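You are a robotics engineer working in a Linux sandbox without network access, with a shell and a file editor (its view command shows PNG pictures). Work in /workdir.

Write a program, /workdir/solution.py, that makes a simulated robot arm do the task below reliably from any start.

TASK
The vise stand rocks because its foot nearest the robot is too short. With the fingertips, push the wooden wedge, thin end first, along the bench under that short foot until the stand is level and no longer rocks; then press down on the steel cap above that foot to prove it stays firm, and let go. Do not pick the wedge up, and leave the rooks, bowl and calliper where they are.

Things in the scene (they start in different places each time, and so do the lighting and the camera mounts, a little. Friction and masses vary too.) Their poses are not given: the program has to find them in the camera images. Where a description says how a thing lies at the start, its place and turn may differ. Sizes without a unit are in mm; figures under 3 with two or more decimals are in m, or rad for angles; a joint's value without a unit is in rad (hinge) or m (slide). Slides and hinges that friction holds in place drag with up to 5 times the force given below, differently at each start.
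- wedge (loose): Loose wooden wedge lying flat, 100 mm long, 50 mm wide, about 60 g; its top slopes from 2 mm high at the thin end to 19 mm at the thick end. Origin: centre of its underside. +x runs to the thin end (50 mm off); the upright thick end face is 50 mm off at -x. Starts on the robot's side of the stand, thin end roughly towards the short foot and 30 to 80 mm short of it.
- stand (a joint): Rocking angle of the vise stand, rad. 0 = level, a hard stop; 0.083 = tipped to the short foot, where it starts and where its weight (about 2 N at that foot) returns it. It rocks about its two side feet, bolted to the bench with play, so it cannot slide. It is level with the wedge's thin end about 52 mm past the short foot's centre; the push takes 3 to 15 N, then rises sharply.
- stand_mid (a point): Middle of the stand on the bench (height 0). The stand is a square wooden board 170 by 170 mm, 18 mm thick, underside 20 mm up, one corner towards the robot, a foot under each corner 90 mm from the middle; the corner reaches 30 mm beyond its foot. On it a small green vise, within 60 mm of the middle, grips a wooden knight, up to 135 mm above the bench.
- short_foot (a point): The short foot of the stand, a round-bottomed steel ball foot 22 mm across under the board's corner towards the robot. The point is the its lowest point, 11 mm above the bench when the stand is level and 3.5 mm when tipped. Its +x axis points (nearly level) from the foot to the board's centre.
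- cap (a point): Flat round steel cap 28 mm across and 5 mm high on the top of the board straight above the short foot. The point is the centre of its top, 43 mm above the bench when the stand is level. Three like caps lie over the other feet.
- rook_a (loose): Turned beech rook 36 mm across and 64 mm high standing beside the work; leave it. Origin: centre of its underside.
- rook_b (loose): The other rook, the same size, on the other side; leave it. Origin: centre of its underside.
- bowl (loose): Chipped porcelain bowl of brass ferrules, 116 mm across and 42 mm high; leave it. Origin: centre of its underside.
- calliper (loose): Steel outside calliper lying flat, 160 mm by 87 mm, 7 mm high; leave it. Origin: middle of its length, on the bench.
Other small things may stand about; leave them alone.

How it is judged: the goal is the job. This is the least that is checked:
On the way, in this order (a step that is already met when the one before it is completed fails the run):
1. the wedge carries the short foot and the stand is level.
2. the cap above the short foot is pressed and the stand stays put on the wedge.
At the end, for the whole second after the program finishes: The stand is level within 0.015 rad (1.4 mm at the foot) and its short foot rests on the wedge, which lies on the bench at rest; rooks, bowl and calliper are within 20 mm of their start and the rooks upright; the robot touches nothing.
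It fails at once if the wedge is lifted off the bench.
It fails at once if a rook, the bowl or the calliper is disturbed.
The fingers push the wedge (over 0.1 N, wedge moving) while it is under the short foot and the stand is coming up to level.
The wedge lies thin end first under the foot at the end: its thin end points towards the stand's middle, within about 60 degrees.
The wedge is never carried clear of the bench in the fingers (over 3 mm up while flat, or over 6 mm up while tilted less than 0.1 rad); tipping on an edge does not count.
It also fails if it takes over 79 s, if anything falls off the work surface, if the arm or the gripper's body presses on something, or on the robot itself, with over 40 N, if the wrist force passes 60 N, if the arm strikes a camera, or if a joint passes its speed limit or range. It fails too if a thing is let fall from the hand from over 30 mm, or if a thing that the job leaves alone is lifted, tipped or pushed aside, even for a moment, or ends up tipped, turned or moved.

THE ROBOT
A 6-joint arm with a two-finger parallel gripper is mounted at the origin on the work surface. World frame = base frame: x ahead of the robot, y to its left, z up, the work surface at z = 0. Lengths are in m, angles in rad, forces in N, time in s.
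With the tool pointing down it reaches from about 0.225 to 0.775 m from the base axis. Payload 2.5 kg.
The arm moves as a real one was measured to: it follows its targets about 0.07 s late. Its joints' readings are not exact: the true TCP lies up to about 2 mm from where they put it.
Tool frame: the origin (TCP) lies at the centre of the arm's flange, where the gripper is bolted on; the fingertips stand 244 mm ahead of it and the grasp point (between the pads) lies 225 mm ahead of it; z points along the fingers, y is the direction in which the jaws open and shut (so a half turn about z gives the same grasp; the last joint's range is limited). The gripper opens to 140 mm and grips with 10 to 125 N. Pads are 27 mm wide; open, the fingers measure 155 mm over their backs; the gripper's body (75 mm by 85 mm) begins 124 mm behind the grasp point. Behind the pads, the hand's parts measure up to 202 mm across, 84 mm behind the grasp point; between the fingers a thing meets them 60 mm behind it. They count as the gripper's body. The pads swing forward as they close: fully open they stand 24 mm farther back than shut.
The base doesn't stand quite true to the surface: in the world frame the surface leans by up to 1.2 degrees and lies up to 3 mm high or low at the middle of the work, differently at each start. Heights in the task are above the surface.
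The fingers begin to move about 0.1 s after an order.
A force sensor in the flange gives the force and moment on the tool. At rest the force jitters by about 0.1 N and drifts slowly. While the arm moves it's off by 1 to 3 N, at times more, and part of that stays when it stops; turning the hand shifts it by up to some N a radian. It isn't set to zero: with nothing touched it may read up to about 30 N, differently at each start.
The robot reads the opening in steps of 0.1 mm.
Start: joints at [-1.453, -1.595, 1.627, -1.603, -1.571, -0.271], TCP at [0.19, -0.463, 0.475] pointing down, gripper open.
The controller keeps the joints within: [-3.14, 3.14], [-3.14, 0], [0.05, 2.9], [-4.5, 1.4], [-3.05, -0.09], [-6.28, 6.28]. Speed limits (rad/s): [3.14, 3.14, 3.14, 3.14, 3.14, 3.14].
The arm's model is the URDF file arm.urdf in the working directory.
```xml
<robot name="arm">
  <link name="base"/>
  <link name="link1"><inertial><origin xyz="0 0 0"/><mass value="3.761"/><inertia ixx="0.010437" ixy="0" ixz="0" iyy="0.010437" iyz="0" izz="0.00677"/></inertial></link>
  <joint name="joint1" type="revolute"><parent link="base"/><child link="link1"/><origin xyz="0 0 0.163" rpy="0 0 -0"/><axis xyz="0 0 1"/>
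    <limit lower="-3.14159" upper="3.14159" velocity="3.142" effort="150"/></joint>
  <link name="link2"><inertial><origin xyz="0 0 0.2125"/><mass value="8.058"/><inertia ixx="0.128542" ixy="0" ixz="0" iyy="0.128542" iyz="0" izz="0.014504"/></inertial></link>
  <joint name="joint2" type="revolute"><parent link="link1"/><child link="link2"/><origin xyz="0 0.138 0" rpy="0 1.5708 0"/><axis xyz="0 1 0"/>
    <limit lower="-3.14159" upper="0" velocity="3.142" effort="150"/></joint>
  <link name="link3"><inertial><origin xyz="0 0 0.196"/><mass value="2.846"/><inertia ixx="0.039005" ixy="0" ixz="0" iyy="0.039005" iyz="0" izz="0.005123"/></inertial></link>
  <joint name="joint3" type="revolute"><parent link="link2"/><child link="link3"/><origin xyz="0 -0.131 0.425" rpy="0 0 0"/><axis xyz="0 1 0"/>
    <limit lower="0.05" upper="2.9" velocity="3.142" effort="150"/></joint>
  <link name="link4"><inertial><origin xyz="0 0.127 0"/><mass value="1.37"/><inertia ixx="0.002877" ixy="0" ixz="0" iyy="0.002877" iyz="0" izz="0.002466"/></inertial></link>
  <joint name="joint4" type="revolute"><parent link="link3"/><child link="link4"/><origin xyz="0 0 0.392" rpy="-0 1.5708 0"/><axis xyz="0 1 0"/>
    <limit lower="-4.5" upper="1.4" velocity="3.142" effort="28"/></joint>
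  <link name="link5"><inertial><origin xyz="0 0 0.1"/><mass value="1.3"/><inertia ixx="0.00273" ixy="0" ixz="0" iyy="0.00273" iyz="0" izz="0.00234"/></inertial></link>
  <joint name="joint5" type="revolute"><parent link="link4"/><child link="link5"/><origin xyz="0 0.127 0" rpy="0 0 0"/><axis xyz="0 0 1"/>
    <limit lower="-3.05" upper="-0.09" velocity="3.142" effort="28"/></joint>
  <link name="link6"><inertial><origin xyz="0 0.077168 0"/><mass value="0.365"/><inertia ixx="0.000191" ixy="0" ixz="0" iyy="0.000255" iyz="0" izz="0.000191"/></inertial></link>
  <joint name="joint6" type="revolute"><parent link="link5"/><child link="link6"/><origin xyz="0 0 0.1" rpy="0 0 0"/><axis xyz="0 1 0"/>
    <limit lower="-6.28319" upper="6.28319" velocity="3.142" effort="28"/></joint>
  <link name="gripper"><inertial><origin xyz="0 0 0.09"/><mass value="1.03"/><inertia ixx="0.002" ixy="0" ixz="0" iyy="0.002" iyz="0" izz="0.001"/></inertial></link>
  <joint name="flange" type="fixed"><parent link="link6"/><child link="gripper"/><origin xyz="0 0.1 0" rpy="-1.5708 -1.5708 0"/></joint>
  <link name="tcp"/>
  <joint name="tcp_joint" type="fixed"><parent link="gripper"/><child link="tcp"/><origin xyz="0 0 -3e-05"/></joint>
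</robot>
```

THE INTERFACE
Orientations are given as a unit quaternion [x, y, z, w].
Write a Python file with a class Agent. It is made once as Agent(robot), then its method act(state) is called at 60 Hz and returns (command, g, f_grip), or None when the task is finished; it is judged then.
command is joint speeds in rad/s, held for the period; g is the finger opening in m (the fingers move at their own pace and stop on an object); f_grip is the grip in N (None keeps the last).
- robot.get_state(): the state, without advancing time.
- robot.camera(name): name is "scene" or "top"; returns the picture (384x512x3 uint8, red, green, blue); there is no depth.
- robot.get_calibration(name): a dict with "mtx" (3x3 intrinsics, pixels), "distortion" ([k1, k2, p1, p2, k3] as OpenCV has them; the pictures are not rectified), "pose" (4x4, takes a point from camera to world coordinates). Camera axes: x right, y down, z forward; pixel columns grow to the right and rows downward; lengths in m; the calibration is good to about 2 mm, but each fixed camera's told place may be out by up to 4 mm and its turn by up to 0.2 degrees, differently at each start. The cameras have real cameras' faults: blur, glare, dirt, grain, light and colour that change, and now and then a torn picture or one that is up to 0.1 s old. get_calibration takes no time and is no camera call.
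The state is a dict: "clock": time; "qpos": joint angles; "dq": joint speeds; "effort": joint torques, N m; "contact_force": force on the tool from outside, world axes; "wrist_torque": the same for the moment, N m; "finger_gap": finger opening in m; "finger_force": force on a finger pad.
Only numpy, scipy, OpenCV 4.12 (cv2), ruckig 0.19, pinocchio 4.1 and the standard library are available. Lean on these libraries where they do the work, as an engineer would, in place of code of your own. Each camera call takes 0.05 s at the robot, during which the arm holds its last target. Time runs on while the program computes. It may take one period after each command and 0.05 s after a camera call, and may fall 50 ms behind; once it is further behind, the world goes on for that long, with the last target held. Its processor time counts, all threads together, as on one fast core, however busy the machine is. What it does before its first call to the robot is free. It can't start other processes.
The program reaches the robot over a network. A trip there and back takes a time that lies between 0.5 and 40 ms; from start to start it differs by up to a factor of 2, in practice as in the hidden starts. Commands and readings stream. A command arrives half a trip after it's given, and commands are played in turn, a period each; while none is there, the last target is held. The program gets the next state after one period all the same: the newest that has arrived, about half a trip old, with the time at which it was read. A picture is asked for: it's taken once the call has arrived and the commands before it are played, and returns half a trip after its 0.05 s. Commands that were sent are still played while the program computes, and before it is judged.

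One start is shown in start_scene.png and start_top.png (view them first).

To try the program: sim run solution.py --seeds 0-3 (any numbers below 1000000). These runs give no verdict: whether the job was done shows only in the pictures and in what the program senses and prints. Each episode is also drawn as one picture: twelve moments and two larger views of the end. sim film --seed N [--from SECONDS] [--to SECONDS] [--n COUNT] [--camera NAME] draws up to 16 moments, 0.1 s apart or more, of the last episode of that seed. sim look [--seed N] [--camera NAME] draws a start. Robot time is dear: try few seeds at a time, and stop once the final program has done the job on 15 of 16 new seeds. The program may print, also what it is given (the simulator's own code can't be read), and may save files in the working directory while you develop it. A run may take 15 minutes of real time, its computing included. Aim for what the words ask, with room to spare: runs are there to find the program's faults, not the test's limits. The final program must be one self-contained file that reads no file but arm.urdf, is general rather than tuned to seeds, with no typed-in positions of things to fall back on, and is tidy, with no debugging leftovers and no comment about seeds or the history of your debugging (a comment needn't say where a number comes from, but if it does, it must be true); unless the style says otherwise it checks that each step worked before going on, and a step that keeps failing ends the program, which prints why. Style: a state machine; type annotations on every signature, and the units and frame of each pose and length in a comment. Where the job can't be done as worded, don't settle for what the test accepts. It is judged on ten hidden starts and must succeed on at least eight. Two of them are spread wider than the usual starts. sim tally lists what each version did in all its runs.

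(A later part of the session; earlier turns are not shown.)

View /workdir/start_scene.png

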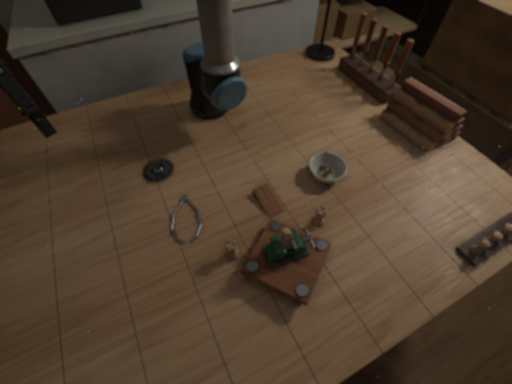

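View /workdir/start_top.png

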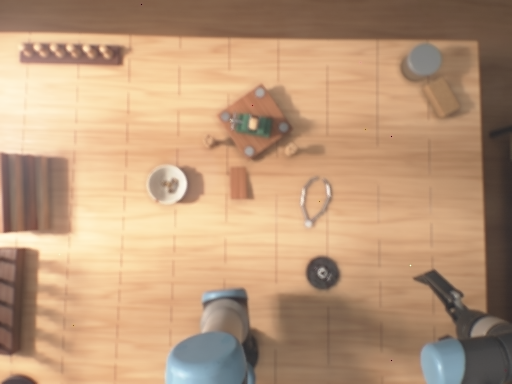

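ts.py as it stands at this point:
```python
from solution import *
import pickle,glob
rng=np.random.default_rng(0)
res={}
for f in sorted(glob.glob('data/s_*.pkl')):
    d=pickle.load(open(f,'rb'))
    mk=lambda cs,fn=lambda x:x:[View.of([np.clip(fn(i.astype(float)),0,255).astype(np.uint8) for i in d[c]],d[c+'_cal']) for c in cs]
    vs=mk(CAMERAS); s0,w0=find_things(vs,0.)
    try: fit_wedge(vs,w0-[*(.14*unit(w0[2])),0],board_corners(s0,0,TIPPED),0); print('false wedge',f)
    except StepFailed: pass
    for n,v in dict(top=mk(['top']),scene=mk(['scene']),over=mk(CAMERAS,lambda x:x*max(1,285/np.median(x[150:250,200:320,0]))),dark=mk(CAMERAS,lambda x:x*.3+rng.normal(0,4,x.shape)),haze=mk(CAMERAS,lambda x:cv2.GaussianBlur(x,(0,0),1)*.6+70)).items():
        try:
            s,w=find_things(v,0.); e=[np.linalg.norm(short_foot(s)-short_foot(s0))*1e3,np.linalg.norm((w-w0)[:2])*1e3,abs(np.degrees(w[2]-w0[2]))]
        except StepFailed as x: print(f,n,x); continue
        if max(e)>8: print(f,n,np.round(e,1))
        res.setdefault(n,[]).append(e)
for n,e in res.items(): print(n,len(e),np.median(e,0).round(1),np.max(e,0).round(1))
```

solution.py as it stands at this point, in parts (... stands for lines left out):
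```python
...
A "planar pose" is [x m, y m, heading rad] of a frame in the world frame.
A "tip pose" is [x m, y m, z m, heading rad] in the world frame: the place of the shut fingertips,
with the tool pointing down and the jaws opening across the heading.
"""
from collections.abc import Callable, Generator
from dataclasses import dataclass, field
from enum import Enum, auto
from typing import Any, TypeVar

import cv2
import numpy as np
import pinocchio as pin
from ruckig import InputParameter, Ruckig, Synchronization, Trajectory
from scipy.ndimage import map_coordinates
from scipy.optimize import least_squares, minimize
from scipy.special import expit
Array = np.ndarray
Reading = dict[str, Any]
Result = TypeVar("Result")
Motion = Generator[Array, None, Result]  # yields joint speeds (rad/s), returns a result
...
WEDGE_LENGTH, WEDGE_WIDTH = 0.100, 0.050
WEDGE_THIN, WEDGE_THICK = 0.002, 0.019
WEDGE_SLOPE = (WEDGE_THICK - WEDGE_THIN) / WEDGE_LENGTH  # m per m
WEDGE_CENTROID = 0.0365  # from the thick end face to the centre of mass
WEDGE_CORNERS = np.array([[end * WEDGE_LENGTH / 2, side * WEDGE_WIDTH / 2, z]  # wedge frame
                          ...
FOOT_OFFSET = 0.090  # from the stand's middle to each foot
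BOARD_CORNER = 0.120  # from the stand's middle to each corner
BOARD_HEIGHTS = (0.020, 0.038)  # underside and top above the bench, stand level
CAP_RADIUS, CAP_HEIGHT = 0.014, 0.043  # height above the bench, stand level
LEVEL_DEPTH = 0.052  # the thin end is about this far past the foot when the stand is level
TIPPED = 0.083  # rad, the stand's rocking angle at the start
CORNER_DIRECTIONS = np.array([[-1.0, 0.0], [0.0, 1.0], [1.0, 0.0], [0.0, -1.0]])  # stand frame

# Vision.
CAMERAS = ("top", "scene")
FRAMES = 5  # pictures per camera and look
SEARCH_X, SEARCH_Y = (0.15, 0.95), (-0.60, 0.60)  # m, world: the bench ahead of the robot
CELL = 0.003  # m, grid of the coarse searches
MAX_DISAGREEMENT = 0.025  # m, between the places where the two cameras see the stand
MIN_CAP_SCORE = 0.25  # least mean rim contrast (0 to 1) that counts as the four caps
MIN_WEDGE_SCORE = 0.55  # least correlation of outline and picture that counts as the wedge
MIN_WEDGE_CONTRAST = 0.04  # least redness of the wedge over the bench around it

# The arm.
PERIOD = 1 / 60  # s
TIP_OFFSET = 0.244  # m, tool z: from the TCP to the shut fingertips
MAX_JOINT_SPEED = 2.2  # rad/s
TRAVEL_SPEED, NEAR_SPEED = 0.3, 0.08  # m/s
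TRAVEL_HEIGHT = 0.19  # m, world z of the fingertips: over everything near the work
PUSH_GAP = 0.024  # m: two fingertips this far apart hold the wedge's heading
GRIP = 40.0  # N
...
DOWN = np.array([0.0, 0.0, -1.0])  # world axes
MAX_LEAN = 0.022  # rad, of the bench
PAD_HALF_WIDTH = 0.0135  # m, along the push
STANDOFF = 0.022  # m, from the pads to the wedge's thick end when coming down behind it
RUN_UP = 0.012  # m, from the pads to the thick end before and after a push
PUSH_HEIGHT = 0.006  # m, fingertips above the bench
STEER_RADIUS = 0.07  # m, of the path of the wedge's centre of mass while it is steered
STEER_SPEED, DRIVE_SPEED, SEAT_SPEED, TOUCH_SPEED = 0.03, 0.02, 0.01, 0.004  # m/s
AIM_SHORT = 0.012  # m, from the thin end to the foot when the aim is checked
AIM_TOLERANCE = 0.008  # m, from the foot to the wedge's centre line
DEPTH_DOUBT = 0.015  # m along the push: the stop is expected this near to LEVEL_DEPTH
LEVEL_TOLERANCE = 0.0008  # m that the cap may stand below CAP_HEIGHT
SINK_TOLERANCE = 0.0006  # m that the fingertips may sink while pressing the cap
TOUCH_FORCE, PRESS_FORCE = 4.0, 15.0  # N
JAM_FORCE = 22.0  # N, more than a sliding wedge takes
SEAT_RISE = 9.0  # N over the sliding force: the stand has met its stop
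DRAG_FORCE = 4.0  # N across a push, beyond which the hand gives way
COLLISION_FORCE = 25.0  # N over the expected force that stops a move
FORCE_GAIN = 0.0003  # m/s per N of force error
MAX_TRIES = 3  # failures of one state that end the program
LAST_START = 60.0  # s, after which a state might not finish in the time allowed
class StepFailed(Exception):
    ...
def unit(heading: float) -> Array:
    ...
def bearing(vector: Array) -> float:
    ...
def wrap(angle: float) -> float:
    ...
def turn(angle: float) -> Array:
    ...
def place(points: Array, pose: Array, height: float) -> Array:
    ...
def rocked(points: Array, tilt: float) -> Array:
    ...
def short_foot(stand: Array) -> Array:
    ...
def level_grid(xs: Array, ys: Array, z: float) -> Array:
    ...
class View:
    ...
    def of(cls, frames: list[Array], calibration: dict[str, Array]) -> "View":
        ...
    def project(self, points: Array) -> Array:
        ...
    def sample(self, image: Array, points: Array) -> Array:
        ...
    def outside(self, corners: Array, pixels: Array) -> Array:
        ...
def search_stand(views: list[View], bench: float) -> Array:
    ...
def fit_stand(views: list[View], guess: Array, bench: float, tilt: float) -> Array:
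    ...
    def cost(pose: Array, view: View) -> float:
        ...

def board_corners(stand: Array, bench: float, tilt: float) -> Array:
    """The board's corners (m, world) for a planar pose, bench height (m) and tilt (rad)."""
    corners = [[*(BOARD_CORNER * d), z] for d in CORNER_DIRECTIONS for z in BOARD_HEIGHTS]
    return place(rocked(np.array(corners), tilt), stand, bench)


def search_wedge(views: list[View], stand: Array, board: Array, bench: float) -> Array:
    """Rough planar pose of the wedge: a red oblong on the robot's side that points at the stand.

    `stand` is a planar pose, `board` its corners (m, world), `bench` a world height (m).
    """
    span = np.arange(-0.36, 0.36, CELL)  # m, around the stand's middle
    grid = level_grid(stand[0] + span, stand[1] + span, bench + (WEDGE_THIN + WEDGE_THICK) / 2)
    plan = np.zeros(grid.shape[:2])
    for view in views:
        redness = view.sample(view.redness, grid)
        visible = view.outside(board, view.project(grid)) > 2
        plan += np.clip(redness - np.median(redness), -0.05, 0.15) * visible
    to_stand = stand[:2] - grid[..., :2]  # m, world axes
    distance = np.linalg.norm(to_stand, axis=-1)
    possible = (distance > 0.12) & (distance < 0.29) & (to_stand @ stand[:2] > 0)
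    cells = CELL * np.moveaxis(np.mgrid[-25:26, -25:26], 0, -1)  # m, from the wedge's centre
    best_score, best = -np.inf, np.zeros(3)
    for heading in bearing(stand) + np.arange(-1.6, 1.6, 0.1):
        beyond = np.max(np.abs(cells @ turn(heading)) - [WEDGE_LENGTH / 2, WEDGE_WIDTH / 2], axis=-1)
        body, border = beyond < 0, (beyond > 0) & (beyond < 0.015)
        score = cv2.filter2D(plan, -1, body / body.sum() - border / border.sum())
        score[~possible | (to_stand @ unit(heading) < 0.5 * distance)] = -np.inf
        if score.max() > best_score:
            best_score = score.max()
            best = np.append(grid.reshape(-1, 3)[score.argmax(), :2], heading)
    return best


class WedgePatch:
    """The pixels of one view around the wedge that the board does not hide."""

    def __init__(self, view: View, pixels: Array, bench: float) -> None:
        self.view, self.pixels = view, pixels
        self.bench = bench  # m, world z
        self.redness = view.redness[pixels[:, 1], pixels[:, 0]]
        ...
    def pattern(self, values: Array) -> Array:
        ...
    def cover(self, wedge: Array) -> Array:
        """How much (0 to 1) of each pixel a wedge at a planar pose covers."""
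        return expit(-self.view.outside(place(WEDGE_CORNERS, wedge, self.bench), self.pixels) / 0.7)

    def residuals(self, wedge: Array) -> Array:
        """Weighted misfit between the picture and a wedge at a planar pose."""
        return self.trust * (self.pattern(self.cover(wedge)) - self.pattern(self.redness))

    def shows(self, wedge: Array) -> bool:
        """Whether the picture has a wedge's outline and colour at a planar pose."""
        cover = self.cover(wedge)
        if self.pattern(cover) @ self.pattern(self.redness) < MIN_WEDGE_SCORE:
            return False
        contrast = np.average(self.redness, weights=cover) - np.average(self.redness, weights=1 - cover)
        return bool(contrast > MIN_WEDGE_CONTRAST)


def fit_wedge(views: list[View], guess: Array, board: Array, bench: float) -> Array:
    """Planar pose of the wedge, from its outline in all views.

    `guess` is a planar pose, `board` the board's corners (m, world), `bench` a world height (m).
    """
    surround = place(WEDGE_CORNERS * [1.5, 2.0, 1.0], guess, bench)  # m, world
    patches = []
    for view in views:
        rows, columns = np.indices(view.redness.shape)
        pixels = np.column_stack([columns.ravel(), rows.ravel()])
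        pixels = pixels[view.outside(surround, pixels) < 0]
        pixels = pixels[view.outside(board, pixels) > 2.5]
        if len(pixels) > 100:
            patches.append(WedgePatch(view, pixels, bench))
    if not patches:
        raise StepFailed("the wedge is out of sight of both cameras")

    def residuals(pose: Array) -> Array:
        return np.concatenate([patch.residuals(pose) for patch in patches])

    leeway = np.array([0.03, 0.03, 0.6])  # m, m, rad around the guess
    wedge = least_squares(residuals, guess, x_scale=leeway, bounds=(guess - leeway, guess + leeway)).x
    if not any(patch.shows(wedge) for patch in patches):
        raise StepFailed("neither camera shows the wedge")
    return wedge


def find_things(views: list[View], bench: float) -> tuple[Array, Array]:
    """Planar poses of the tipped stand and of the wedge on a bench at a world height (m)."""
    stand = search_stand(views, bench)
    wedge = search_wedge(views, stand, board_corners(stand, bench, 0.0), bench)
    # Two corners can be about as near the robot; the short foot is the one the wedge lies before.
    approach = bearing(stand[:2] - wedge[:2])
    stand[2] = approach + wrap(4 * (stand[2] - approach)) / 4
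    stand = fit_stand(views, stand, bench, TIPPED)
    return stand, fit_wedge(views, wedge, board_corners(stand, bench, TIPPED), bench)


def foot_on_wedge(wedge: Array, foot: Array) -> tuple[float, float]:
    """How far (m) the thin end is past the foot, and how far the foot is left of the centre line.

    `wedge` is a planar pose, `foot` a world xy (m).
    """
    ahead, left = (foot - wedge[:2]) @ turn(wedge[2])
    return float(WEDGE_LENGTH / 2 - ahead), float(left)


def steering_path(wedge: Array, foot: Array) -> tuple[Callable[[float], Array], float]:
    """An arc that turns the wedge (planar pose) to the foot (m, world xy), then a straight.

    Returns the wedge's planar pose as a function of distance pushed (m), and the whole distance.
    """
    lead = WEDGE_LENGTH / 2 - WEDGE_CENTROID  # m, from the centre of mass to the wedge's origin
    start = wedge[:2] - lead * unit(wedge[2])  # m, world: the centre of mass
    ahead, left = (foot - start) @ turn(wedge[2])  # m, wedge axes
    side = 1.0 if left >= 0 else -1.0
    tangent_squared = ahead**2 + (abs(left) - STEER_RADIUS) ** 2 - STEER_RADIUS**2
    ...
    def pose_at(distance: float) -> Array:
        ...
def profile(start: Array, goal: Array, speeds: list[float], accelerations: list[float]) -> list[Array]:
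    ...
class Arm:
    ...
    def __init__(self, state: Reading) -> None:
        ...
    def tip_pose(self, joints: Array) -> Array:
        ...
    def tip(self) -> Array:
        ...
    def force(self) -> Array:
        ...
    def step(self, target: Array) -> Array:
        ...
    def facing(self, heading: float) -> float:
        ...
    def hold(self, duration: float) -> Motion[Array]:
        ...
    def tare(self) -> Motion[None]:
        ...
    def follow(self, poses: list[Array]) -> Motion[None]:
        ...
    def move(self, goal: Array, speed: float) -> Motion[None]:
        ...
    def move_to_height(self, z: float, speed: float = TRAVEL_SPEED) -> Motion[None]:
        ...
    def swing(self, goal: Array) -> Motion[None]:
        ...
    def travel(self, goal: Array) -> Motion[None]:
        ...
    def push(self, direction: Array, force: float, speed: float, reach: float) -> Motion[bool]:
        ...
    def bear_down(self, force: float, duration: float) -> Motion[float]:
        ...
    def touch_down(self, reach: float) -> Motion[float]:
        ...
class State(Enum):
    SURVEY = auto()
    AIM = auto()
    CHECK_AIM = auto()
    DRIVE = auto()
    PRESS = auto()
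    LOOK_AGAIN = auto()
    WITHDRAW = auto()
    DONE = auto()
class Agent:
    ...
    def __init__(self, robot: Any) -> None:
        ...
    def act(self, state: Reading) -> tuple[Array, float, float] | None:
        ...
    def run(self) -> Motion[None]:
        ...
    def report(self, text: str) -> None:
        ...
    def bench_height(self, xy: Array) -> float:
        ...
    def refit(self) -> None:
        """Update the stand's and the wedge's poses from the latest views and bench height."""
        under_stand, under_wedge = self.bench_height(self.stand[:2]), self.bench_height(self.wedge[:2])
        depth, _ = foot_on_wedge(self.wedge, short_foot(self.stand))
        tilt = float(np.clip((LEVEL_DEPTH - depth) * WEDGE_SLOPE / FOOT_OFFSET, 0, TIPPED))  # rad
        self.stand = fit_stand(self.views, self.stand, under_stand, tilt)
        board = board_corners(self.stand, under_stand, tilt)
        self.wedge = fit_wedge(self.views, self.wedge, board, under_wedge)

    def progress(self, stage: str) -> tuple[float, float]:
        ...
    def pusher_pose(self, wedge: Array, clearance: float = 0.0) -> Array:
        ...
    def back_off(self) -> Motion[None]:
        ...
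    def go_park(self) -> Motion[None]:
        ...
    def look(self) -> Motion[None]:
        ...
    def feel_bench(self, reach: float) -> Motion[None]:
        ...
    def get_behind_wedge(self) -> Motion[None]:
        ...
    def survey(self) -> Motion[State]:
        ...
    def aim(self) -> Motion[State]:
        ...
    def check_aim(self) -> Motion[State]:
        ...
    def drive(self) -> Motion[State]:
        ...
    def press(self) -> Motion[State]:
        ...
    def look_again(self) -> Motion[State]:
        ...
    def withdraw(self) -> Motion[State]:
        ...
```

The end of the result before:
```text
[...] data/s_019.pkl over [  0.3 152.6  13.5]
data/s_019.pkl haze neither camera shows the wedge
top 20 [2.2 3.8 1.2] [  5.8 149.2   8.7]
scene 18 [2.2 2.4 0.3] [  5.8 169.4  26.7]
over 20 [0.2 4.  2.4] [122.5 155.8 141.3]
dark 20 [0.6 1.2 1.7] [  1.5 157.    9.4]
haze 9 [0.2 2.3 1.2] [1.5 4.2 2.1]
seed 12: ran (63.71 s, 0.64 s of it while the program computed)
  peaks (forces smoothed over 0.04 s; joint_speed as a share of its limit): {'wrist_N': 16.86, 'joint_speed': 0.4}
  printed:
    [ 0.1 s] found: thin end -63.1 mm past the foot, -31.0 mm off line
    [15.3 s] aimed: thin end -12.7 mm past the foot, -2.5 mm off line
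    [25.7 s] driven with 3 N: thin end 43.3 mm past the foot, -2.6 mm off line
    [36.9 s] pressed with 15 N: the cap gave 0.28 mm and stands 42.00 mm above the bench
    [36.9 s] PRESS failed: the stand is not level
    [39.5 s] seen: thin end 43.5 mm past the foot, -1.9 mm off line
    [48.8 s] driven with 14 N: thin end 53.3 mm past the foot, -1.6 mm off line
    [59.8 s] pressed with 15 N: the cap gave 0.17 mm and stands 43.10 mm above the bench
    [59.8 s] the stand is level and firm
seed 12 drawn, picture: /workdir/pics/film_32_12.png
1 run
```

```bash
cd /workdir; python - <<'E'
s=open('solution.py').read()
def between(a,b,new):
    global s
    i=s.index(a); j=s.index(b,i)
    s=s[:i]+new+s[j:]
between("def search_wedge","class WedgePatch",'''def search_wedge(views: list[View], stand: Array, board: Array, bench: float) -> Array:
    """Rough planar pose of the wedge: a red oblong before the short foot that points at it.

    `stand` is a planar pose, `board` its corners (m, world), `bench` a world height (m).
    """
    local = level_grid(np.arange(-0.34, -0.06, CELL), np.arange(-0.14, 0.14, CELL),  # m, stand frame
                       (WEDGE_THIN + WEDGE_THICK) / 2)
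    grid = place(local.reshape(-1, 3), stand, bench).reshape(local.shape)  # m, world
    plan = np.zeros(grid.shape[:2])
    for view in views:
        redness = view.sample(view.redness, grid)
        visible = view.outside(board, view.project(grid)) > 2
        plan += np.clip(redness - np.median(redness), -0.05, 0.15) * visible
    before, aside = -local[..., 0] - FOOT_OFFSET, np.abs(local[..., 1])  # m, from the short foot
    possible = (before > 0.04) & (before < 0.18) & (aside < 0.07)
    cells = CELL * np.moveaxis(np.mgrid[-25:26, -25:26], 0, -1)  # m, from the wedge's centre
    best_score, best = -np.inf, np.zeros(3)
    for skew in np.linspace(-0.8, 0.8, 17):  # rad, from the stand's heading
        beyond = np.max(np.abs(cells @ turn(skew)) - [WEDGE_LENGTH / 2, WEDGE_WIDTH / 2], axis=-1)
        body, border = beyond < 0, (beyond > 0) & (beyond < 0.015)
        score = cv2.filter2D(plan, -1, body / body.sum() - border / border.sum())
        score[~possible] = -np.inf
        if score.max() > best_score:
            best_score = score.max()
            best = np.append(grid.reshape(-1, 3)[score.argmax(), :2], stand[2] + skew)
    return best


''')
between("def find_things","def foot_on_wedge",'''def find_things(views: list[View], bench: float) -> tuple[Array, Array]:
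    """Planar poses of the tipped stand and of the wedge on a bench at a world height (m).

    Two corners can be about as near the robot; the short foot is the one the wedge lies before.
    """
    rough = search_stand(views, bench)
    found, reasons = [], []
    for quarter in (0, 1, -1):
        guess = rough + [0, 0, quarter * np.pi / 2]
        if abs(guess[2] - bearing(guess)) > MAX_STAND_TURN:
            continue
        try:
            stand = fit_stand(views, guess, bench, TIPPED)
            board = board_corners(stand, bench, TIPPED)
            wedge, score = fit_wedge(views, search_wedge(views, stand, board, bench), board, bench)
            found.append((score, stand, wedge))
        except StepFailed as reason:
            reasons.append(reason)
    if not found:
        raise reasons[0]
    _, stand, wedge = max(found, key=itemgetter(0))
    return stand, wedge


''')
between("    def shows(","def fit_wedge",'''    def score(self, wedge: Array) -> float:
        """Correlation of the picture with a wedge at a planar pose; 0 if nothing red is there."""
        cover = self.cover(wedge)
        inside, around = self.redness[cover > 0.5], self.redness[cover <= 0.5]
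        if not inside.size or not around.size or inside.mean() - around.mean() < MIN_WEDGE_CONTRAST:
            return 0.0
        return float(self.pattern(cover) @ self.pattern(self.redness))


''')
for a,b in [('''board: Array, bench: float) -> Array:
    """Planar pose of the wedge, from its outline in all views.''','''board: Array, bench: float) -> tuple[Array, float]:
    """Planar pose of the wedge from its outline in all views, and the sum of their scores.'''),
('''    if not any(patch.shows(wedge) for patch in patches):
        raise StepFailed("neither camera shows the wedge")
    return wedge
''','''    scores = [patch.score(wedge) for patch in patches]
    if max(scores) < MIN_WEDGE_SCORE:
        raise StepFailed("neither camera shows the wedge")
    return wedge, sum(scores)
'''),("self.wedge = fit_wedge","self.wedge, _ = fit_wedge"),("CONTRAST = 0.04","CONTRAST = 0.02"),
("from typing","from operator import itemgetter\nfrom typing"),
("MAX_DISAGREEMENT = ","MAX_STAND_TURN = 1.1  # rad, of the short foot's corner away from facing the robot\nMAX_DISAGREEMENT = ")]:
    assert s.count(a)==1,a
    s=s.replace(a,b)
open('solution.py','w').write(s)
E
sed -i "s/    vs=mk(CAMERAS); s0,w0=find_things(vs,0.)/&; print(f[-7:-4],np.round(np.array(foot_on_wedge(w0,short_foot(s0)))*1e3))/" ts.py; python ts.py; cat solution.py
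```

```text
000 [-36. -10.]
data/s_000.pkl top [3.4 5.1 8.5]
001 [-60. -17.]
002 [-45.  22.]
003 [-54. -18.]
data/s_003.pkl over [ 0.2  8.6 24.1]
004 [-54. -36.]
005 [-59.  25.]
006 [-50. -16.]
007 [-41.  10.]
data/s_007.pkl haze neither camera shows the wedge
008 [-58.  21.]
009 [-42.   8.]
data/s_009.pkl top [2.3 3.5 9.6]
010 [-72.  -3.]
011 [-37.  -5.]
data/s_011.pkl top [ 2.6 10.7  5.6]
012 [-63. -32.]
data/s_012.pkl over [ 0.2 15.6  1.2]
013 [-36. -22.]
014 [-54. -10.]
015 [-71.  -8.]
016 [-76.  12.]
017 [-58. -13.]
data/s_017.pkl scene neither camera shows the wedge
018 [-53.  -5.]
data/s_018.pkl top [ 1.2 17.1  4.8]
data/s_018.pkl over [ 0.1 15.1  8.1]
019 [-44.  -8.]
top 20 [2.2 3.2 1.2] [ 5.8 17.1  9.6]
scene 19 [2.  2.4 0.3] [5.8 4.6 2.7]
over 20 [0.2 2.7 1.6] [ 1.  15.6 24.1]
dark 20 [0.6 1.1 1.5] [1.5 7.7 4.5]
haze 19 [0.3 2.4 1.4] [1.5 5.5 5. ]
"""Push the wedge under the stand's short foot, then prove the stand firm by pressing its cap.

Units: lengths in m, angles in rad, forces in N, time in s, unless a comment says otherwise.
Frames:
  world  the robot's base: x ahead, y left, z up.
  stand  origin on the bench under the board's middle, x from the short foot to the middle, z up.
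  wedge  origin at the centre of its underside, x to the thin end, z up.
A "planar pose" is [x m, y m, heading rad] of a frame in the world frame.
A "tip pose" is [x m, y m, z m, heading rad] in the world frame: the place of the shut fingertips,
with the tool pointing down and the jaws opening across the heading.
"""
from collections.abc import Callable, Generator
from dataclasses import dataclass, field
from enum import Enum, auto
from operator import itemgetter
from typing import Any, TypeVar

import cv2
import numpy as np
import pinocchio as pin
from ruckig import InputParameter, Ruckig, Synchronization, Trajectory
from scipy.ndimage import map_coordinates
from scipy.optimize import least_squares, minimize
from scipy.special import expit

Array = np.ndarray
Reading = dict[str, Any]
Result = TypeVar("Result")
Motion = Generator[Array, None, Result]  # yields joint speeds (rad/s), returns a result

# The things, m.
WEDGE_LENGTH, WEDGE_WIDTH = 0.100, 0.050
WEDGE_THIN, WEDGE_THICK = 0.002, 0.019
WEDGE_SLOPE = (WEDGE_THICK - WEDGE_THIN) / WEDGE_LENGTH  # m per m
WEDGE_CENTROID = 0.0365  # from the thick end face to the centre of mass
WEDGE_CORNERS = np.array([[end * WEDGE_LENGTH / 2, side * WEDGE_WIDTH / 2, z]  # wedge frame
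                          for end, top in ((1, WEDGE_THIN), (-1, WEDGE_THICK))
                          for side in (1, -1) for z in (0.0, top)])
FOOT_OFFSET = 0.090  # from the stand's middle to each foot
BOARD_CORNER = 0.120  # from the stand's middle to each corner
BOARD_HEIGHTS = (0.020, 0.038)  # underside and top above the bench, stand level
CAP_RADIUS, CAP_HEIGHT = 0.014, 0.043  # height above the bench, stand level
LEVEL_DEPTH = 0.052  # the thin end is about this far past the foot when the stand is level
TIPPED = 0.083  # rad, the stand's rocking angle at the start
CORNER_DIRECTIONS = np.array([[-1.0, 0.0], [0.0, 1.0], [1.0, 0.0], [0.0, -1.0]])  # stand frame

# Vision.
CAMERAS = ("top", "scene")
FRAMES = 5  # pictures per camera and look
SEARCH_X, SEARCH_Y = (0.15, 0.95), (-0.60, 0.60)  # m, world: the bench ahead of the robot
CELL = 0.003  # m, grid of the coarse searches
MAX_STAND_TURN = 1.1  # rad, of the short foot's corner away from facing the robot
MAX_DISAGREEMENT = 0.025  # m, between the places where the two cameras see the stand
MIN_CAP_SCORE = 0.25  # least mean rim contrast (0 to 1) that counts as the four caps
MIN_WEDGE_SCORE = 0.55  # least correlation of outline and picture that counts as the wedge
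MIN_WEDGE_CONTRAST = 0.02  # least redness of the wedge over the bench around it

# The arm.
PERIOD = 1 / 60  # s
TIP_OFFSET = 0.244  # m, tool z: from the TCP to the shut fingertips
MAX_JOINT_SPEED = 2.2  # rad/s
TRAVEL_SPEED, NEAR_SPEED = 0.3, 0.08  # m/s
TRAVEL_HEIGHT = 0.19  # m, world z of the fingertips: over everything near the work
PUSH_GAP = 0.024  # m: two fingertips this far apart hold the wedge's heading
GRIP = 40.0  # N

# Pushing and pressing.
DOWN = np.array([0.0, 0.0, -1.0])  # world axes
MAX_LEAN = 0.022  # rad, of the bench
PAD_HALF_WIDTH = 0.0135  # m, along the push
STANDOFF = 0.022  # m, from the pads to the wedge's thick end when coming down behind it
RUN_UP = 0.012  # m, from the pads to the thick end before and after a push
PUSH_HEIGHT = 0.006  # m, fingertips above the bench
STEER_RADIUS = 0.07  # m, of the path of the wedge's centre of mass while it is steered
STEER_SPEED, DRIVE_SPEED, SEAT_SPEED, TOUCH_SPEED = 0.03, 0.02, 0.01, 0.004  # m/s
AIM_SHORT = 0.012  # m, from the thin end to the foot when the aim is checked
AIM_TOLERANCE = 0.008  # m, from the foot to the wedge's centre line
DEPTH_DOUBT = 0.015  # m along the push: the stop is expected this near to LEVEL_DEPTH
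LEVEL_TOLERANCE = 0.0008  # m that the cap may stand below CAP_HEIGHT
SINK_TOLERANCE = 0.0006  # m that the fingertips may sink while pressing the cap
TOUCH_FORCE, PRESS_FORCE = 4.0, 15.0  # N
JAM_FORCE = 22.0  # N, more than a sliding wedge takes
SEAT_RISE = 9.0  # N over the sliding force: the stand has met its stop
DRAG_FORCE = 4.0  # N across a push, beyond which the hand gives way
COLLISION_FORCE = 25.0  # N over the expected force that stops a move
FORCE_GAIN = 0.0003  # m/s per N of force error

MAX_TRIES = 3  # failures of one state that end the program
LAST_START = 60.0  # s, after which a state might not finish in the time allowed


class StepFailed(Exception):
    """A step did not do what it was meant to do."""


def unit(heading: float) -> Array:
    """Level unit vector at a heading (rad)."""
    return np.array([np.cos(heading), np.sin(heading)])


def bearing(vector: Array) -> float:
    """Heading (rad) of a vector."""
    return float(np.arctan2(vector[1], vector[0]))


def wrap(angle: float) -> float:
    """The same angle (rad) within a half turn of zero."""
    return float((angle + np.pi) % (2 * np.pi) - np.pi)


def turn(angle: float) -> Array:
    """2x2 rotation by an angle (rad)."""
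    return np.column_stack([unit(angle), unit(angle + np.pi / 2)])


def place(points: Array, pose: Array, height: float) -> Array:
    """World places (m) of Nx3 points (m) of a frame at a planar pose and a world height (m)."""
    return np.column_stack([points[:, :2] @ turn(pose[2]).T + pose[:2], points[:, 2] + height])


def rocked(points: Array, tilt: float) -> Array:
    """Nx3 points (m, stand frame) of the level stand after tipping (rad) to the short foot."""
    result = points.copy()
    result[:, [0, 2]] = points[:, [0, 2]] @ turn(tilt).T
    return result


def short_foot(stand: Array) -> Array:
    """World xy (m) of the short foot of a level stand at a planar pose."""
    return stand[:2] - FOOT_OFFSET * unit(stand[2])


def level_grid(xs: Array, ys: Array, z: float) -> Array:
    """Points (m, world) of a level grid, indexed [x, y]."""
    return np.stack(np.meshgrid(xs, ys, [z], indexing="ij"), axis=-1)[:, :, 0]


@dataclass
class View:
    """One camera's picture as redness, log(red / green), in which shadows nearly vanish.

    The board and the wedge are redder than the bench; the caps and the vise are less red.
    """

    calibration: dict[str, Array]
    redness: Array
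    clipped: Array  # 1 where the red channel is overexposed
    shift: Array = field(default_factory=lambda: np.zeros(3))  # m, world: seen minus agreed place

    @classmethod
    def of(cls, frames: list[Array], calibration: dict[str, Array]) -> "View":
        """Merge pictures of a still scene; medians remove grain, tears and bad pixels."""
        picture = np.median(frames, axis=0).astype(np.float32)
        redness = np.log((picture[..., 0] + 4) / (picture[..., 1] + 4))
        clipped = (picture[..., 0] > 245).astype(np.float32)
        return cls(calibration, cv2.medianBlur(redness, 3), clipped)

    def project(self, points: Array) -> Array:
        """Pixels [column, row] of points (m, world)."""
        pose = self.calibration["pose"]
        local = (points.reshape(-1, 3) + self.shift - pose[:3, 3]) @ pose[:3, :3]  # m, camera frame
        pixels, _ = cv2.projectPoints(local, np.zeros(3), np.zeros(3),
                                      self.calibration["mtx"], self.calibration["distortion"])
        return pixels.reshape(*points.shape[:-1], 2)

    def sample(self, image: Array, points: Array) -> Array:
        """Values of one of this view's images at points (m, world)."""
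        pixels = self.project(points)
        return map_coordinates(image, [pixels[..., 1], pixels[..., 0]], order=1, mode="nearest")

    def outside(self, corners: Array, pixels: Array) -> Array:
        """How far (pixels) each pixel is outside the outline of a convex body (m, world)."""
        hull = self.project(corners)
        hull = hull[cv2.convexHull(hull.astype(np.float32), returnPoints=False).ravel()]
        normals = (np.roll(hull, -1, axis=0) - hull) @ turn(np.pi / 2)
        normals /= np.linalg.norm(normals, axis=1, keepdims=True)
        return np.max(pixels @ normals.T - np.sum(hull * normals, axis=1), axis=-1)


def search_stand(views: list[View], bench: float) -> Array:
    """Rough planar pose of the stand: four grey discs on red wood around something green.

    Its x axis starts from the corner nearest the robot. `bench` is a world height (m).
    """
    grid = level_grid(np.arange(*SEARCH_X, CELL), np.arange(*SEARCH_Y, CELL), bench + CAP_HEIGHT)
    radius = CELL * np.hypot(*np.mgrid[-7:8, -7:8])  # m, from a cap's centre
    disc, ring = radius < 0.8 * CAP_RADIUS, np.abs(radius / CAP_RADIUS - 1.3) < 0.2
    caps, green = np.zeros((2, *grid.shape[:2]))
    for view in views:
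        plan = view.sample(view.redness, grid)
        plan -= np.median(plan)
        contrast = cv2.filter2D(plan, -1, ring / ring.sum() - disc / disc.sum())
        caps += np.clip(contrast / 0.2, -1, 1)
        green += np.clip(-cv2.blur(plan, (21, 21)) / 0.1, 0, 1)
    best_score, best = -np.inf, np.zeros(3)
    for heading in np.arange(0, np.pi / 2, 0.04):
        steps = np.rint(CORNER_DIRECTIONS @ turn(heading).T * FOOT_OFFSET / CELL).astype(int)
        score = green + sum(np.roll(caps, -step, axis=(0, 1)) for step in steps)
        if score.max() > best_score:
            middle = grid.reshape(-1, 3)[score.argmax(), :2]
            heading = bearing(middle) + wrap(4 * (heading - bearing(middle))) / 4
            best_score, best = score.max(), np.append(middle, heading)
    return best


def fit_stand(views: list[View], guess: Array, bench: float, tilt: float) -> Array:
    """Planar pose of the stand from its caps' rims; also shifts the views to agree on it.

    `guess` is a planar pose, `bench` a world height (m), `tilt` the rocking angle (rad).
    """
    spokes = unit(np.linspace(0, 2 * np.pi, 20, endpoint=False)).T
    rims = np.concatenate([FOOT_OFFSET * corner + (CAP_RADIUS + margin) * spokes  # m, stand frame
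                           for margin in (0.004, -0.004) for corner in CORNER_DIRECTIONS])
    rims = rocked(np.column_stack([rims, np.full(len(rims), CAP_HEIGHT)]), tilt)

    def cost(pose: Array, view: View) -> float:
        wood, steel = view.sample(view.redness, place(rims, pose, bench)).reshape(2, -1)
        return -float(np.mean(np.tanh((wood - steel) / 0.2)))

    simplex = guess + np.vstack([np.zeros(3), np.diag([0.005, 0.005, 0.05])])
    fits = []
    for view in views:
        view.shift = np.zeros(3)
        fits.append(minimize(cost, guess, args=(view,), method="Nelder-Mead",
                             options={"initial_simplex": simplex, "xatol": 1e-4, "fatol": 1e-4}))
    clearest = fits[np.argmin([fit.fun for fit in fits])].x  # planar pose
    seen = [(view, fit.x) for view, fit in zip(views, fits)
            if -fit.fun > MIN_CAP_SCORE and np.linalg.norm((fit.x - clearest)[:2]) < MAX_DISAGREEMENT]
    if not seen:
        raise StepFailed("neither camera shows the stand's four caps")
    stand = np.mean([pose for _, pose in seen], axis=0)
    for view, pose in seen:
        view.shift[:2] = pose[:2] - stand[:2]
    return stand


def board_corners(stand: Array, bench: float, tilt: float) -> Array:
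    """The board's corners (m, world) for a planar pose, bench height (m) and tilt (rad)."""
    corners = [[*(BOARD_CORNER * d), z] for d in CORNER_DIRECTIONS for z in BOARD_HEIGHTS]
    return place(rocked(np.array(corners), tilt), stand, bench)


def search_wedge(views: list[View], stand: Array, board: Array, bench: float) -> Array:
    """Rough planar pose of the wedge: a red oblong before the short foot that points at it.

    `stand` is a planar pose, `board` its corners (m, world), `bench` a world height (m).
    """
    local = level_grid(np.arange(-0.34, -0.06, CELL), np.arange(-0.14, 0.14, CELL),  # m, stand frame
                       (WEDGE_THIN + WEDGE_THICK) / 2)
    grid = place(local.reshape(-1, 3), stand, bench).reshape(local.shape)  # m, world
    plan = np.zeros(grid.shape[:2])
    for view in views:
        redness = view.sample(view.redness, grid)
        visible = view.outside(board, view.project(grid)) > 2
        plan += np.clip(redness - np.median(redness), -0.05, 0.15) * visible
    before, aside = -local[..., 0] - FOOT_OFFSET, np.abs(local[..., 1])  # m, from the short foot
    possible = (before > 0.04) & (before < 0.18) & (aside < 0.07)
    cells = CELL * np.moveaxis(np.mgrid[-25:26, -25:26], 0, -1)  # m, from the wedge's centre
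    best_score, best = -np.inf, np.zeros(3)
    for skew in np.linspace(-0.8, 0.8, 17):  # rad, from the stand's heading
        beyond = np.max(np.abs(cells @ turn(skew)) - [WEDGE_LENGTH / 2, WEDGE_WIDTH / 2], axis=-1)
        body, border = beyond < 0, (beyond > 0) & (beyond < 0.015)
        score = cv2.filter2D(plan, -1, body / body.sum() - border / border.sum())
        score[~possible] = -np.inf
        if score.max() > best_score:
            best_score = score.max()
            best = np.append(grid.reshape(-1, 3)[score.argmax(), :2], stand[2] + skew)
    return best


class WedgePatch:
    """The pixels of one view around the wedge that the board does not hide."""

    def __init__(self, view: View, pixels: Array, bench: float) -> None:
        self.view, self.pixels = view, pixels
        self.bench = bench  # m, world z
        self.redness = view.redness[pixels[:, 1], pixels[:, 0]]
        self.shading, _ = np.linalg.qr(np.column_stack([np.ones(len(pixels)), pixels]))
        # On an overexposed bench the wedge's shadow looks as red as the wedge.
        self.trust = max(0.25, 1 - 2 * view.clipped[pixels[:, 1], pixels[:, 0]].mean())

    def pattern(self, values: Array) -> Array:
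        """Pixel values less their mean and even gradient, scaled to unit length."""
        rest = values - self.shading @ (self.shading.T @ values)
        return rest / (np.linalg.norm(rest) + 1e-9)

    def cover(self, wedge: Array) -> Array:
< truncated lines 322-482 >
...ng: float) -> float:
        """The tip heading (rad) nearest the present one that has the jaws across `heading`."""
        return self.target[3] + wrap(2 * (heading - self.target[3])) / 2

    def hold(self, duration: float) -> Motion[Array]:
        """Keep still for a time (s); returns the mean force (N, world axes) of its last half."""
        forces = []
        for _ in range(round(duration / PERIOD)):
            yield np.zeros(6)
            forces.append(self.force)
        return np.mean(forces[len(forces) // 2:], axis=0)

    def tare(self) -> Motion[None]:
        """Come to rest and take the force read there as zero."""
        self.force_zero = self.force_zero + (yield from self.hold(0.4))

    def follow(self, poses: list[Array]) -> Motion[None]:
        """Pass through tip poses, one per period, and fail on meeting an obstacle."""
        limit = np.linalg.norm(self.force) + COLLISION_FORCE
        for pose in poses:
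            if np.linalg.norm(self.force) > limit:
                raise StepFailed("the hand met something unexpected")
            yield self.step(pose)

    def move(self, goal: Array, speed: float) -> Motion[None]:
        """Go straight to a tip pose at up to `speed` (m/s) along each axis."""
        yield from self.follow(profile(self.target, goal, [speed] * 3 + [1.0], [1.2] * 3 + [3.0]))

    def move_to_height(self, z: float, speed: float = TRAVEL_SPEED) -> Motion[None]:
        """Take the fingertips straight up or down to a world height (m)."""
        yield from self.move(np.array([*self.target[:2], z, self.target[3]]), speed)

    def swing(self, goal: Array) -> Motion[None]:
        """Go to a tip pose around the base axis; a straight line could pass too near it."""
        start, end = (np.array([np.hypot(*pose[:2]), pose[2], bearing(pose), pose[3] - bearing(pose)])
                      for pose in (self.target, goal))  # radius m, height m, bearing rad, twist rad
        path = profile(start, end, [TRAVEL_SPEED] * 2 + [1.2] * 2, [1.2] * 2 + [3.0] * 2)
        yield from self.follow([np.array([*(radius * unit(angle)), z, angle + twist])
                                for radius, z, angle, twist in path])

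    def travel(self, goal: Array) -> Motion[None]:
        """Go up, across and down to a tip pose."""
        if self.target[2] < TRAVEL_HEIGHT:
            yield from self.move_to_height(TRAVEL_HEIGHT)
        yield from self.swing(np.array([*goal[:2], max(goal[2], TRAVEL_HEIGHT), goal[3]]))
        yield from self.move(goal, TRAVEL_SPEED)

    def push(self, direction: Array, force: float, speed: float, reach: float) -> Motion[bool]:
        """Advance along a unit direction (world), slowing as the resistance nears `force` (N).

        Starts at `speed` (m/s) and gives way to forces across the push.
        Returns whether `force` was met within `reach` (m).
        """
        travelled, periods_met = 0.0, 0
        while periods_met < 3:
            if travelled > reach:
                return False
            if np.linalg.norm(self.force) > force + COLLISION_FORCE:
                raise StepFailed("the force on the hand grew too large")
            resistance = float(-self.force @ direction)
            load, across = resistance / force, self.force + resistance * direction
            give = FORCE_GAIN * (across - np.clip(across, -DRAG_FORCE, DRAG_FORCE)) * PERIOD  # m, world
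            periods_met = periods_met + 1 if load >= 1 else 0
            advance = 0.0 if periods_met else speed * np.clip(1.2 - load, 0.2, 1.0) * PERIOD
            travelled += advance
            yield self.step(self.target + np.append(advance * direction + give, 0.0))
        return True

    def bear_down(self, force: float, duration: float) -> Motion[float]:
        """Keep up a downward force (N) for a time (s); returns the fingertips' world height (m)."""
        for _ in range(round(duration / PERIOD)):
            rise = np.clip(FORCE_GAIN * (self.force[2] - force), -TOUCH_SPEED, TOUCH_SPEED) * PERIOD
            yield self.step(self.target + [0, 0, rise, 0])
        if abs(self.force[2] - force) > 0.6 * force:
            raise StepFailed(f"the surface under the fingertips does not bear {force:.0f} N")
        return float(self.tip[2])

    def touch_down(self, reach: float) -> Motion[float]:
        """Feel downwards over at most `reach` (m); returns the surface's world height (m)."""
        yield from self.tare()
        if not (yield from self.push(DOWN, TOUCH_FORCE, TOUCH_SPEED, reach)):
            raise StepFailed("the fingertips found no surface")
        return (yield from self.bear_down(TOUCH_FORCE, 0.5))


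class State(Enum):
    SURVEY = auto()
    AIM = auto()
    CHECK_AIM = auto()
    DRIVE = auto()
    PRESS = auto()
    LOOK_AGAIN = auto()
    WITHDRAW = auto()
    DONE = auto()


class Agent:
    """The state machine. Each state is a motion that returns the next state."""

    def __init__(self, robot: Any) -> None:
        self.robot = robot
        self.arm = Arm(robot.get_state())
        self.park = self.arm.target.copy()  # tip pose at the start, out of the cameras' way
        self.views: list[View] = []
        self.stand = np.zeros(3)  # planar pose
        self.wedge = np.zeros(3)  # planar pose
        self.touches: list[Array] = []  # m, world: points of the bench felt by the fingertips
        self.machine = self.run()

    def act(self, state: Reading) -> tuple[Array, float, float] | None:
        """Joint speeds (rad/s), finger opening (m) and grip (N), or None when finished."""
        self.arm.state = state
        speeds = next(self.machine, None)
        return None if speeds is None else (speeds, self.arm.gap, GRIP)

    def run(self) -> Motion[None]:
        """Run the states. A failed one leads to its recovery state, until it has failed too often."""
        table = {
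            State.SURVEY: (self.survey, State.SURVEY),
            State.AIM: (self.aim, State.SURVEY),
            State.CHECK_AIM: (self.check_aim, State.SURVEY),
            State.DRIVE: (self.drive, State.LOOK_AGAIN),
            State.PRESS: (self.press, State.LOOK_AGAIN),
            State.LOOK_AGAIN: (self.look_again, State.LOOK_AGAIN),
            State.WITHDRAW: (self.withdraw, State.DONE),
        }
        failures = dict.fromkeys(table, 0)
        state = State.SURVEY
        while state is not State.DONE:
            if state is not State.WITHDRAW and self.arm.state["clock"] > LAST_START:
                self.report(f"no time left for {state.name}; giving up")
                state = State.WITHDRAW
            action, recovery = table[state]
            try:
                state = yield from action()
            except StepFailed as reason:
                failures[state] += 1
                give_up = failures[state] >= MAX_TRIES
                self.report(f"{state.name} failed: {reason}" + ("; giving up" if give_up else ""))
                state = State.WITHDRAW if give_up else recovery

    def report(self, text: str) -> None:
        """Print a line with the time."""
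        print(f"[{self.arm.state['clock']:4.1f} s] {text}")

    # What is known about the scene.

    def bench_height(self, xy: Array) -> float:
        """World height (m) of the bench at a world xy (m), from the points felt so far."""
        if not self.touches:
            return 0.0
        mean = np.mean(self.touches, axis=0)
        spread = np.array(self.touches) - mean
        along = spread[:, :2] @ unit(self.wedge[2])  # m, along the line of the push
        slope = along @ spread[:, 2] / (along @ along + 0.005**2)  # damped for close points
        return float(mean[2] + np.clip(slope, -MAX_LEAN, MAX_LEAN) * (xy - mean[:2]) @ unit(self.wedge[2]))

    def refit(self) -> None:
        """Update the stand's and the wedge's poses from the latest views and bench height."""
        under_stand, under_wedge = self.bench_height(self.stand[:2]), self.bench_height(self.wedge[:2])
        depth, _ = foot_on_wedge(self.wedge, short_foot(self.stand))
        tilt = float(np.clip((LEVEL_DEPTH - depth) * WEDGE_SLOPE / FOOT_OFFSET, 0, TIPPED))  # rad
        self.stand = fit_stand(self.views, self.stand, under_stand, tilt)
        board = board_corners(self.stand, under_stand, tilt)
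        self.wedge, _ = fit_wedge(self.views, self.wedge, board, under_wedge)

    def progress(self, stage: str) -> tuple[float, float]:
        """Report and return the wedge's depth past the foot and its sideways miss (m)."""
        depth, left = foot_on_wedge(self.wedge, short_foot(self.stand))
        self.report(f"{stage}: thin end {depth * 1e3:.1f} mm past the foot, {left * 1e3:.1f} mm off line")
        return depth, abs(left)

    def pusher_pose(self, wedge: Array, clearance: float = 0.0) -> Array:
        """Tip pose at pushing height, `clearance` (m) behind a wedge at a planar pose."""
        xy = wedge[:2] - (WEDGE_LENGTH / 2 + PAD_HALF_WIDTH + clearance) * unit(wedge[2])
        return np.array([*xy, self.bench_height(xy) + PUSH_HEIGHT, self.arm.facing(wedge[2])])

    # Motions that several states share.

    def back_off(self) -> Motion[None]:
        """Draw the fingertips back if they are behind the wedge, so that rising cannot lift it."""
        tip = self.arm.target
        if tip[2] < self.bench_height(tip[:2]) + WEDGE_THICK:
            yield from self.arm.move(tip - [*(RUN_UP * unit(self.wedge[2])), 0, 0], NEAR_SPEED)

    def go_park(self) -> Motion[None]:
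        """Take the arm away from the work."""
        yield from self.back_off()
        yield from self.arm.travel(self.park)
        yield from self.arm.hold(0.1)

    def look(self) -> Motion[None]:
        """Get new views, with the arm out of the way."""
        yield from self.go_park()
        self.views = [View.of([self.robot.camera(name) for _ in range(FRAMES)],
                              self.robot.get_calibration(name)) for name in CAMERAS]

    def feel_bench(self, reach: float) -> Motion[None]:
        """Touch the bench within `reach` (m) below the fingertips, then rise to pushing height."""
        self.arm.gap = 0.0
        height = yield from self.arm.touch_down(reach)  # m, world z
        self.touches.append(np.append(self.arm.tip[:2], height))
        yield from self.arm.move_to_height(height + PUSH_HEIGHT, NEAR_SPEED)

    def get_behind_wedge(self) -> Motion[None]:
        """Set the parted fingertips just behind the wedge's thick end."""
        doubt = 0.005 if self.touches else 0.014  # m, in the bench's height
        self.arm.gap = 0.0
        yield from self.arm.travel(self.pusher_pose(self.wedge, STANDOFF) + [0, 0, doubt - PUSH_HEIGHT, 0])
        yield from self.feel_bench(2 * doubt)
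        self.refit()
        self.arm.gap = PUSH_GAP
        yield from self.arm.move(self.pusher_pose(self.wedge, RUN_UP), NEAR_SPEED)
        yield from self.arm.tare()

    # The states.

    def survey(self) -> Motion[State]:
        """Find the stand and the wedge."""
        yield from self.look()
        self.stand, self.wedge = find_things(self.views, self.bench_height(self.wedge[:2]))
        self.progress("found")
        return State.AIM

    def aim(self) -> Motion[State]:
        """Steer the wedge until it points at the short foot from just in front of it."""
        yield from self.get_behind_wedge()
        pose_at, length = steering_path(self.wedge, short_foot(self.stand))
        distances = profile(np.array([-RUN_UP]), np.array([length]), [STEER_SPEED], [0.2])
        yield from self.arm.follow([self.pusher_pose(pose_at(distance)) for distance, in distances])
        self.wedge = pose_at(length)
        return State.CHECK_AIM

    def check_aim(self) -> Motion[State]:
        """See that the wedge's centre line runs through the foot."""
        yield from self.look()
        self.refit()
        _, miss = self.progress("aimed")
        if miss > AIM_TOLERANCE:
            raise StepFailed("the wedge does not point at the foot")
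        return State.DRIVE

    def drive(self) -> Motion[State]:
        """Push the wedge under the foot until the stand meets its stop and the force rises."""
        yield from self.get_behind_wedge()
        ahead, here = unit(self.wedge[2]), self.arm.target[:2]  # world xy
        direction = np.append(ahead, self.bench_height(here + ahead) - self.bench_height(here))
        depth, _ = foot_on_wedge(self.wedge, short_foot(self.stand))
        free_run = RUN_UP + LEVEL_DEPTH - DEPTH_DOUBT - depth  # m before the stop can come
        jammed = yield from self.arm.push(direction, JAM_FORCE, DRIVE_SPEED, free_run)
        sliding = max(TOUCH_FORCE, -self.arm.force @ direction)  # N
        stopped = jammed or (yield from self.arm.push(direction, sliding + SEAT_RISE, SEAT_SPEED,
                                                      2 * DEPTH_DOUBT))
        self.wedge[:2] += ahead * ((self.arm.tip[:2] - self.pusher_pose(self.wedge)[:2]) @ ahead)
        self.progress(f"driven with {-self.arm.force @ direction:.0f} N")
        if jammed:
            raise StepFailed("the wedge jammed before the stand was level")
        if not stopped:
            raise StepFailed("the push never met the stand's stop")
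        return State.PRESS

    def press(self) -> Motion[State]:
        """Press the cap: it must stand at the level stand's height and not give way."""
        yield from self.back_off()
        yield from self.feel_bench(2 * PUSH_HEIGHT)
        cap = short_foot(self.stand)  # m, world xy
        bench = self.bench_height(cap)  # m, world z, as are the heights below
        above = bench + CAP_HEIGHT + 0.007
        yield from self.arm.move_to_height(above)
        yield from self.arm.move(np.array([*cap, above, self.arm.facing(self.stand[2])]), NEAR_SPEED)
        before = yield from self.arm.touch_down(0.017)
        pressed = yield from self.arm.bear_down(PRESS_FORCE, 2.2)
        after = yield from self.arm.bear_down(TOUCH_FORCE, 0.8)
        yield from self.arm.move_to_height(above, NEAR_SPEED)
        self.report(f"pressed with {PRESS_FORCE:.0f} N: the cap gave {(before - pressed) * 1e3:.2f} mm "
                    f"and stands {(after - bench) * 1e3:.2f} mm above the bench")
        if before - pressed > SINK_TOLERANCE:
            raise StepFailed("the stand gave way under the press")
        if after - bench < CAP_HEIGHT - LEVEL_TOLERANCE:
            raise StepFailed("the stand is not level")
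        self.report("the stand is level and firm")
        return State.WITHDRAW

    def look_again(self) -> Motion[State]:
        """See where the wedge has got to, and whether it can be driven again."""
        yield from self.look()
        self.refit()
        _, miss = self.progress("seen")
        if miss > WEDGE_WIDTH / 2:
            raise StepFailed("the wedge has gone beside the foot")
        return State.DRIVE

    def withdraw(self) -> Motion[State]:
        """Let go and move clear of everything."""
        yield from self.go_park()
        return State.DONE
```

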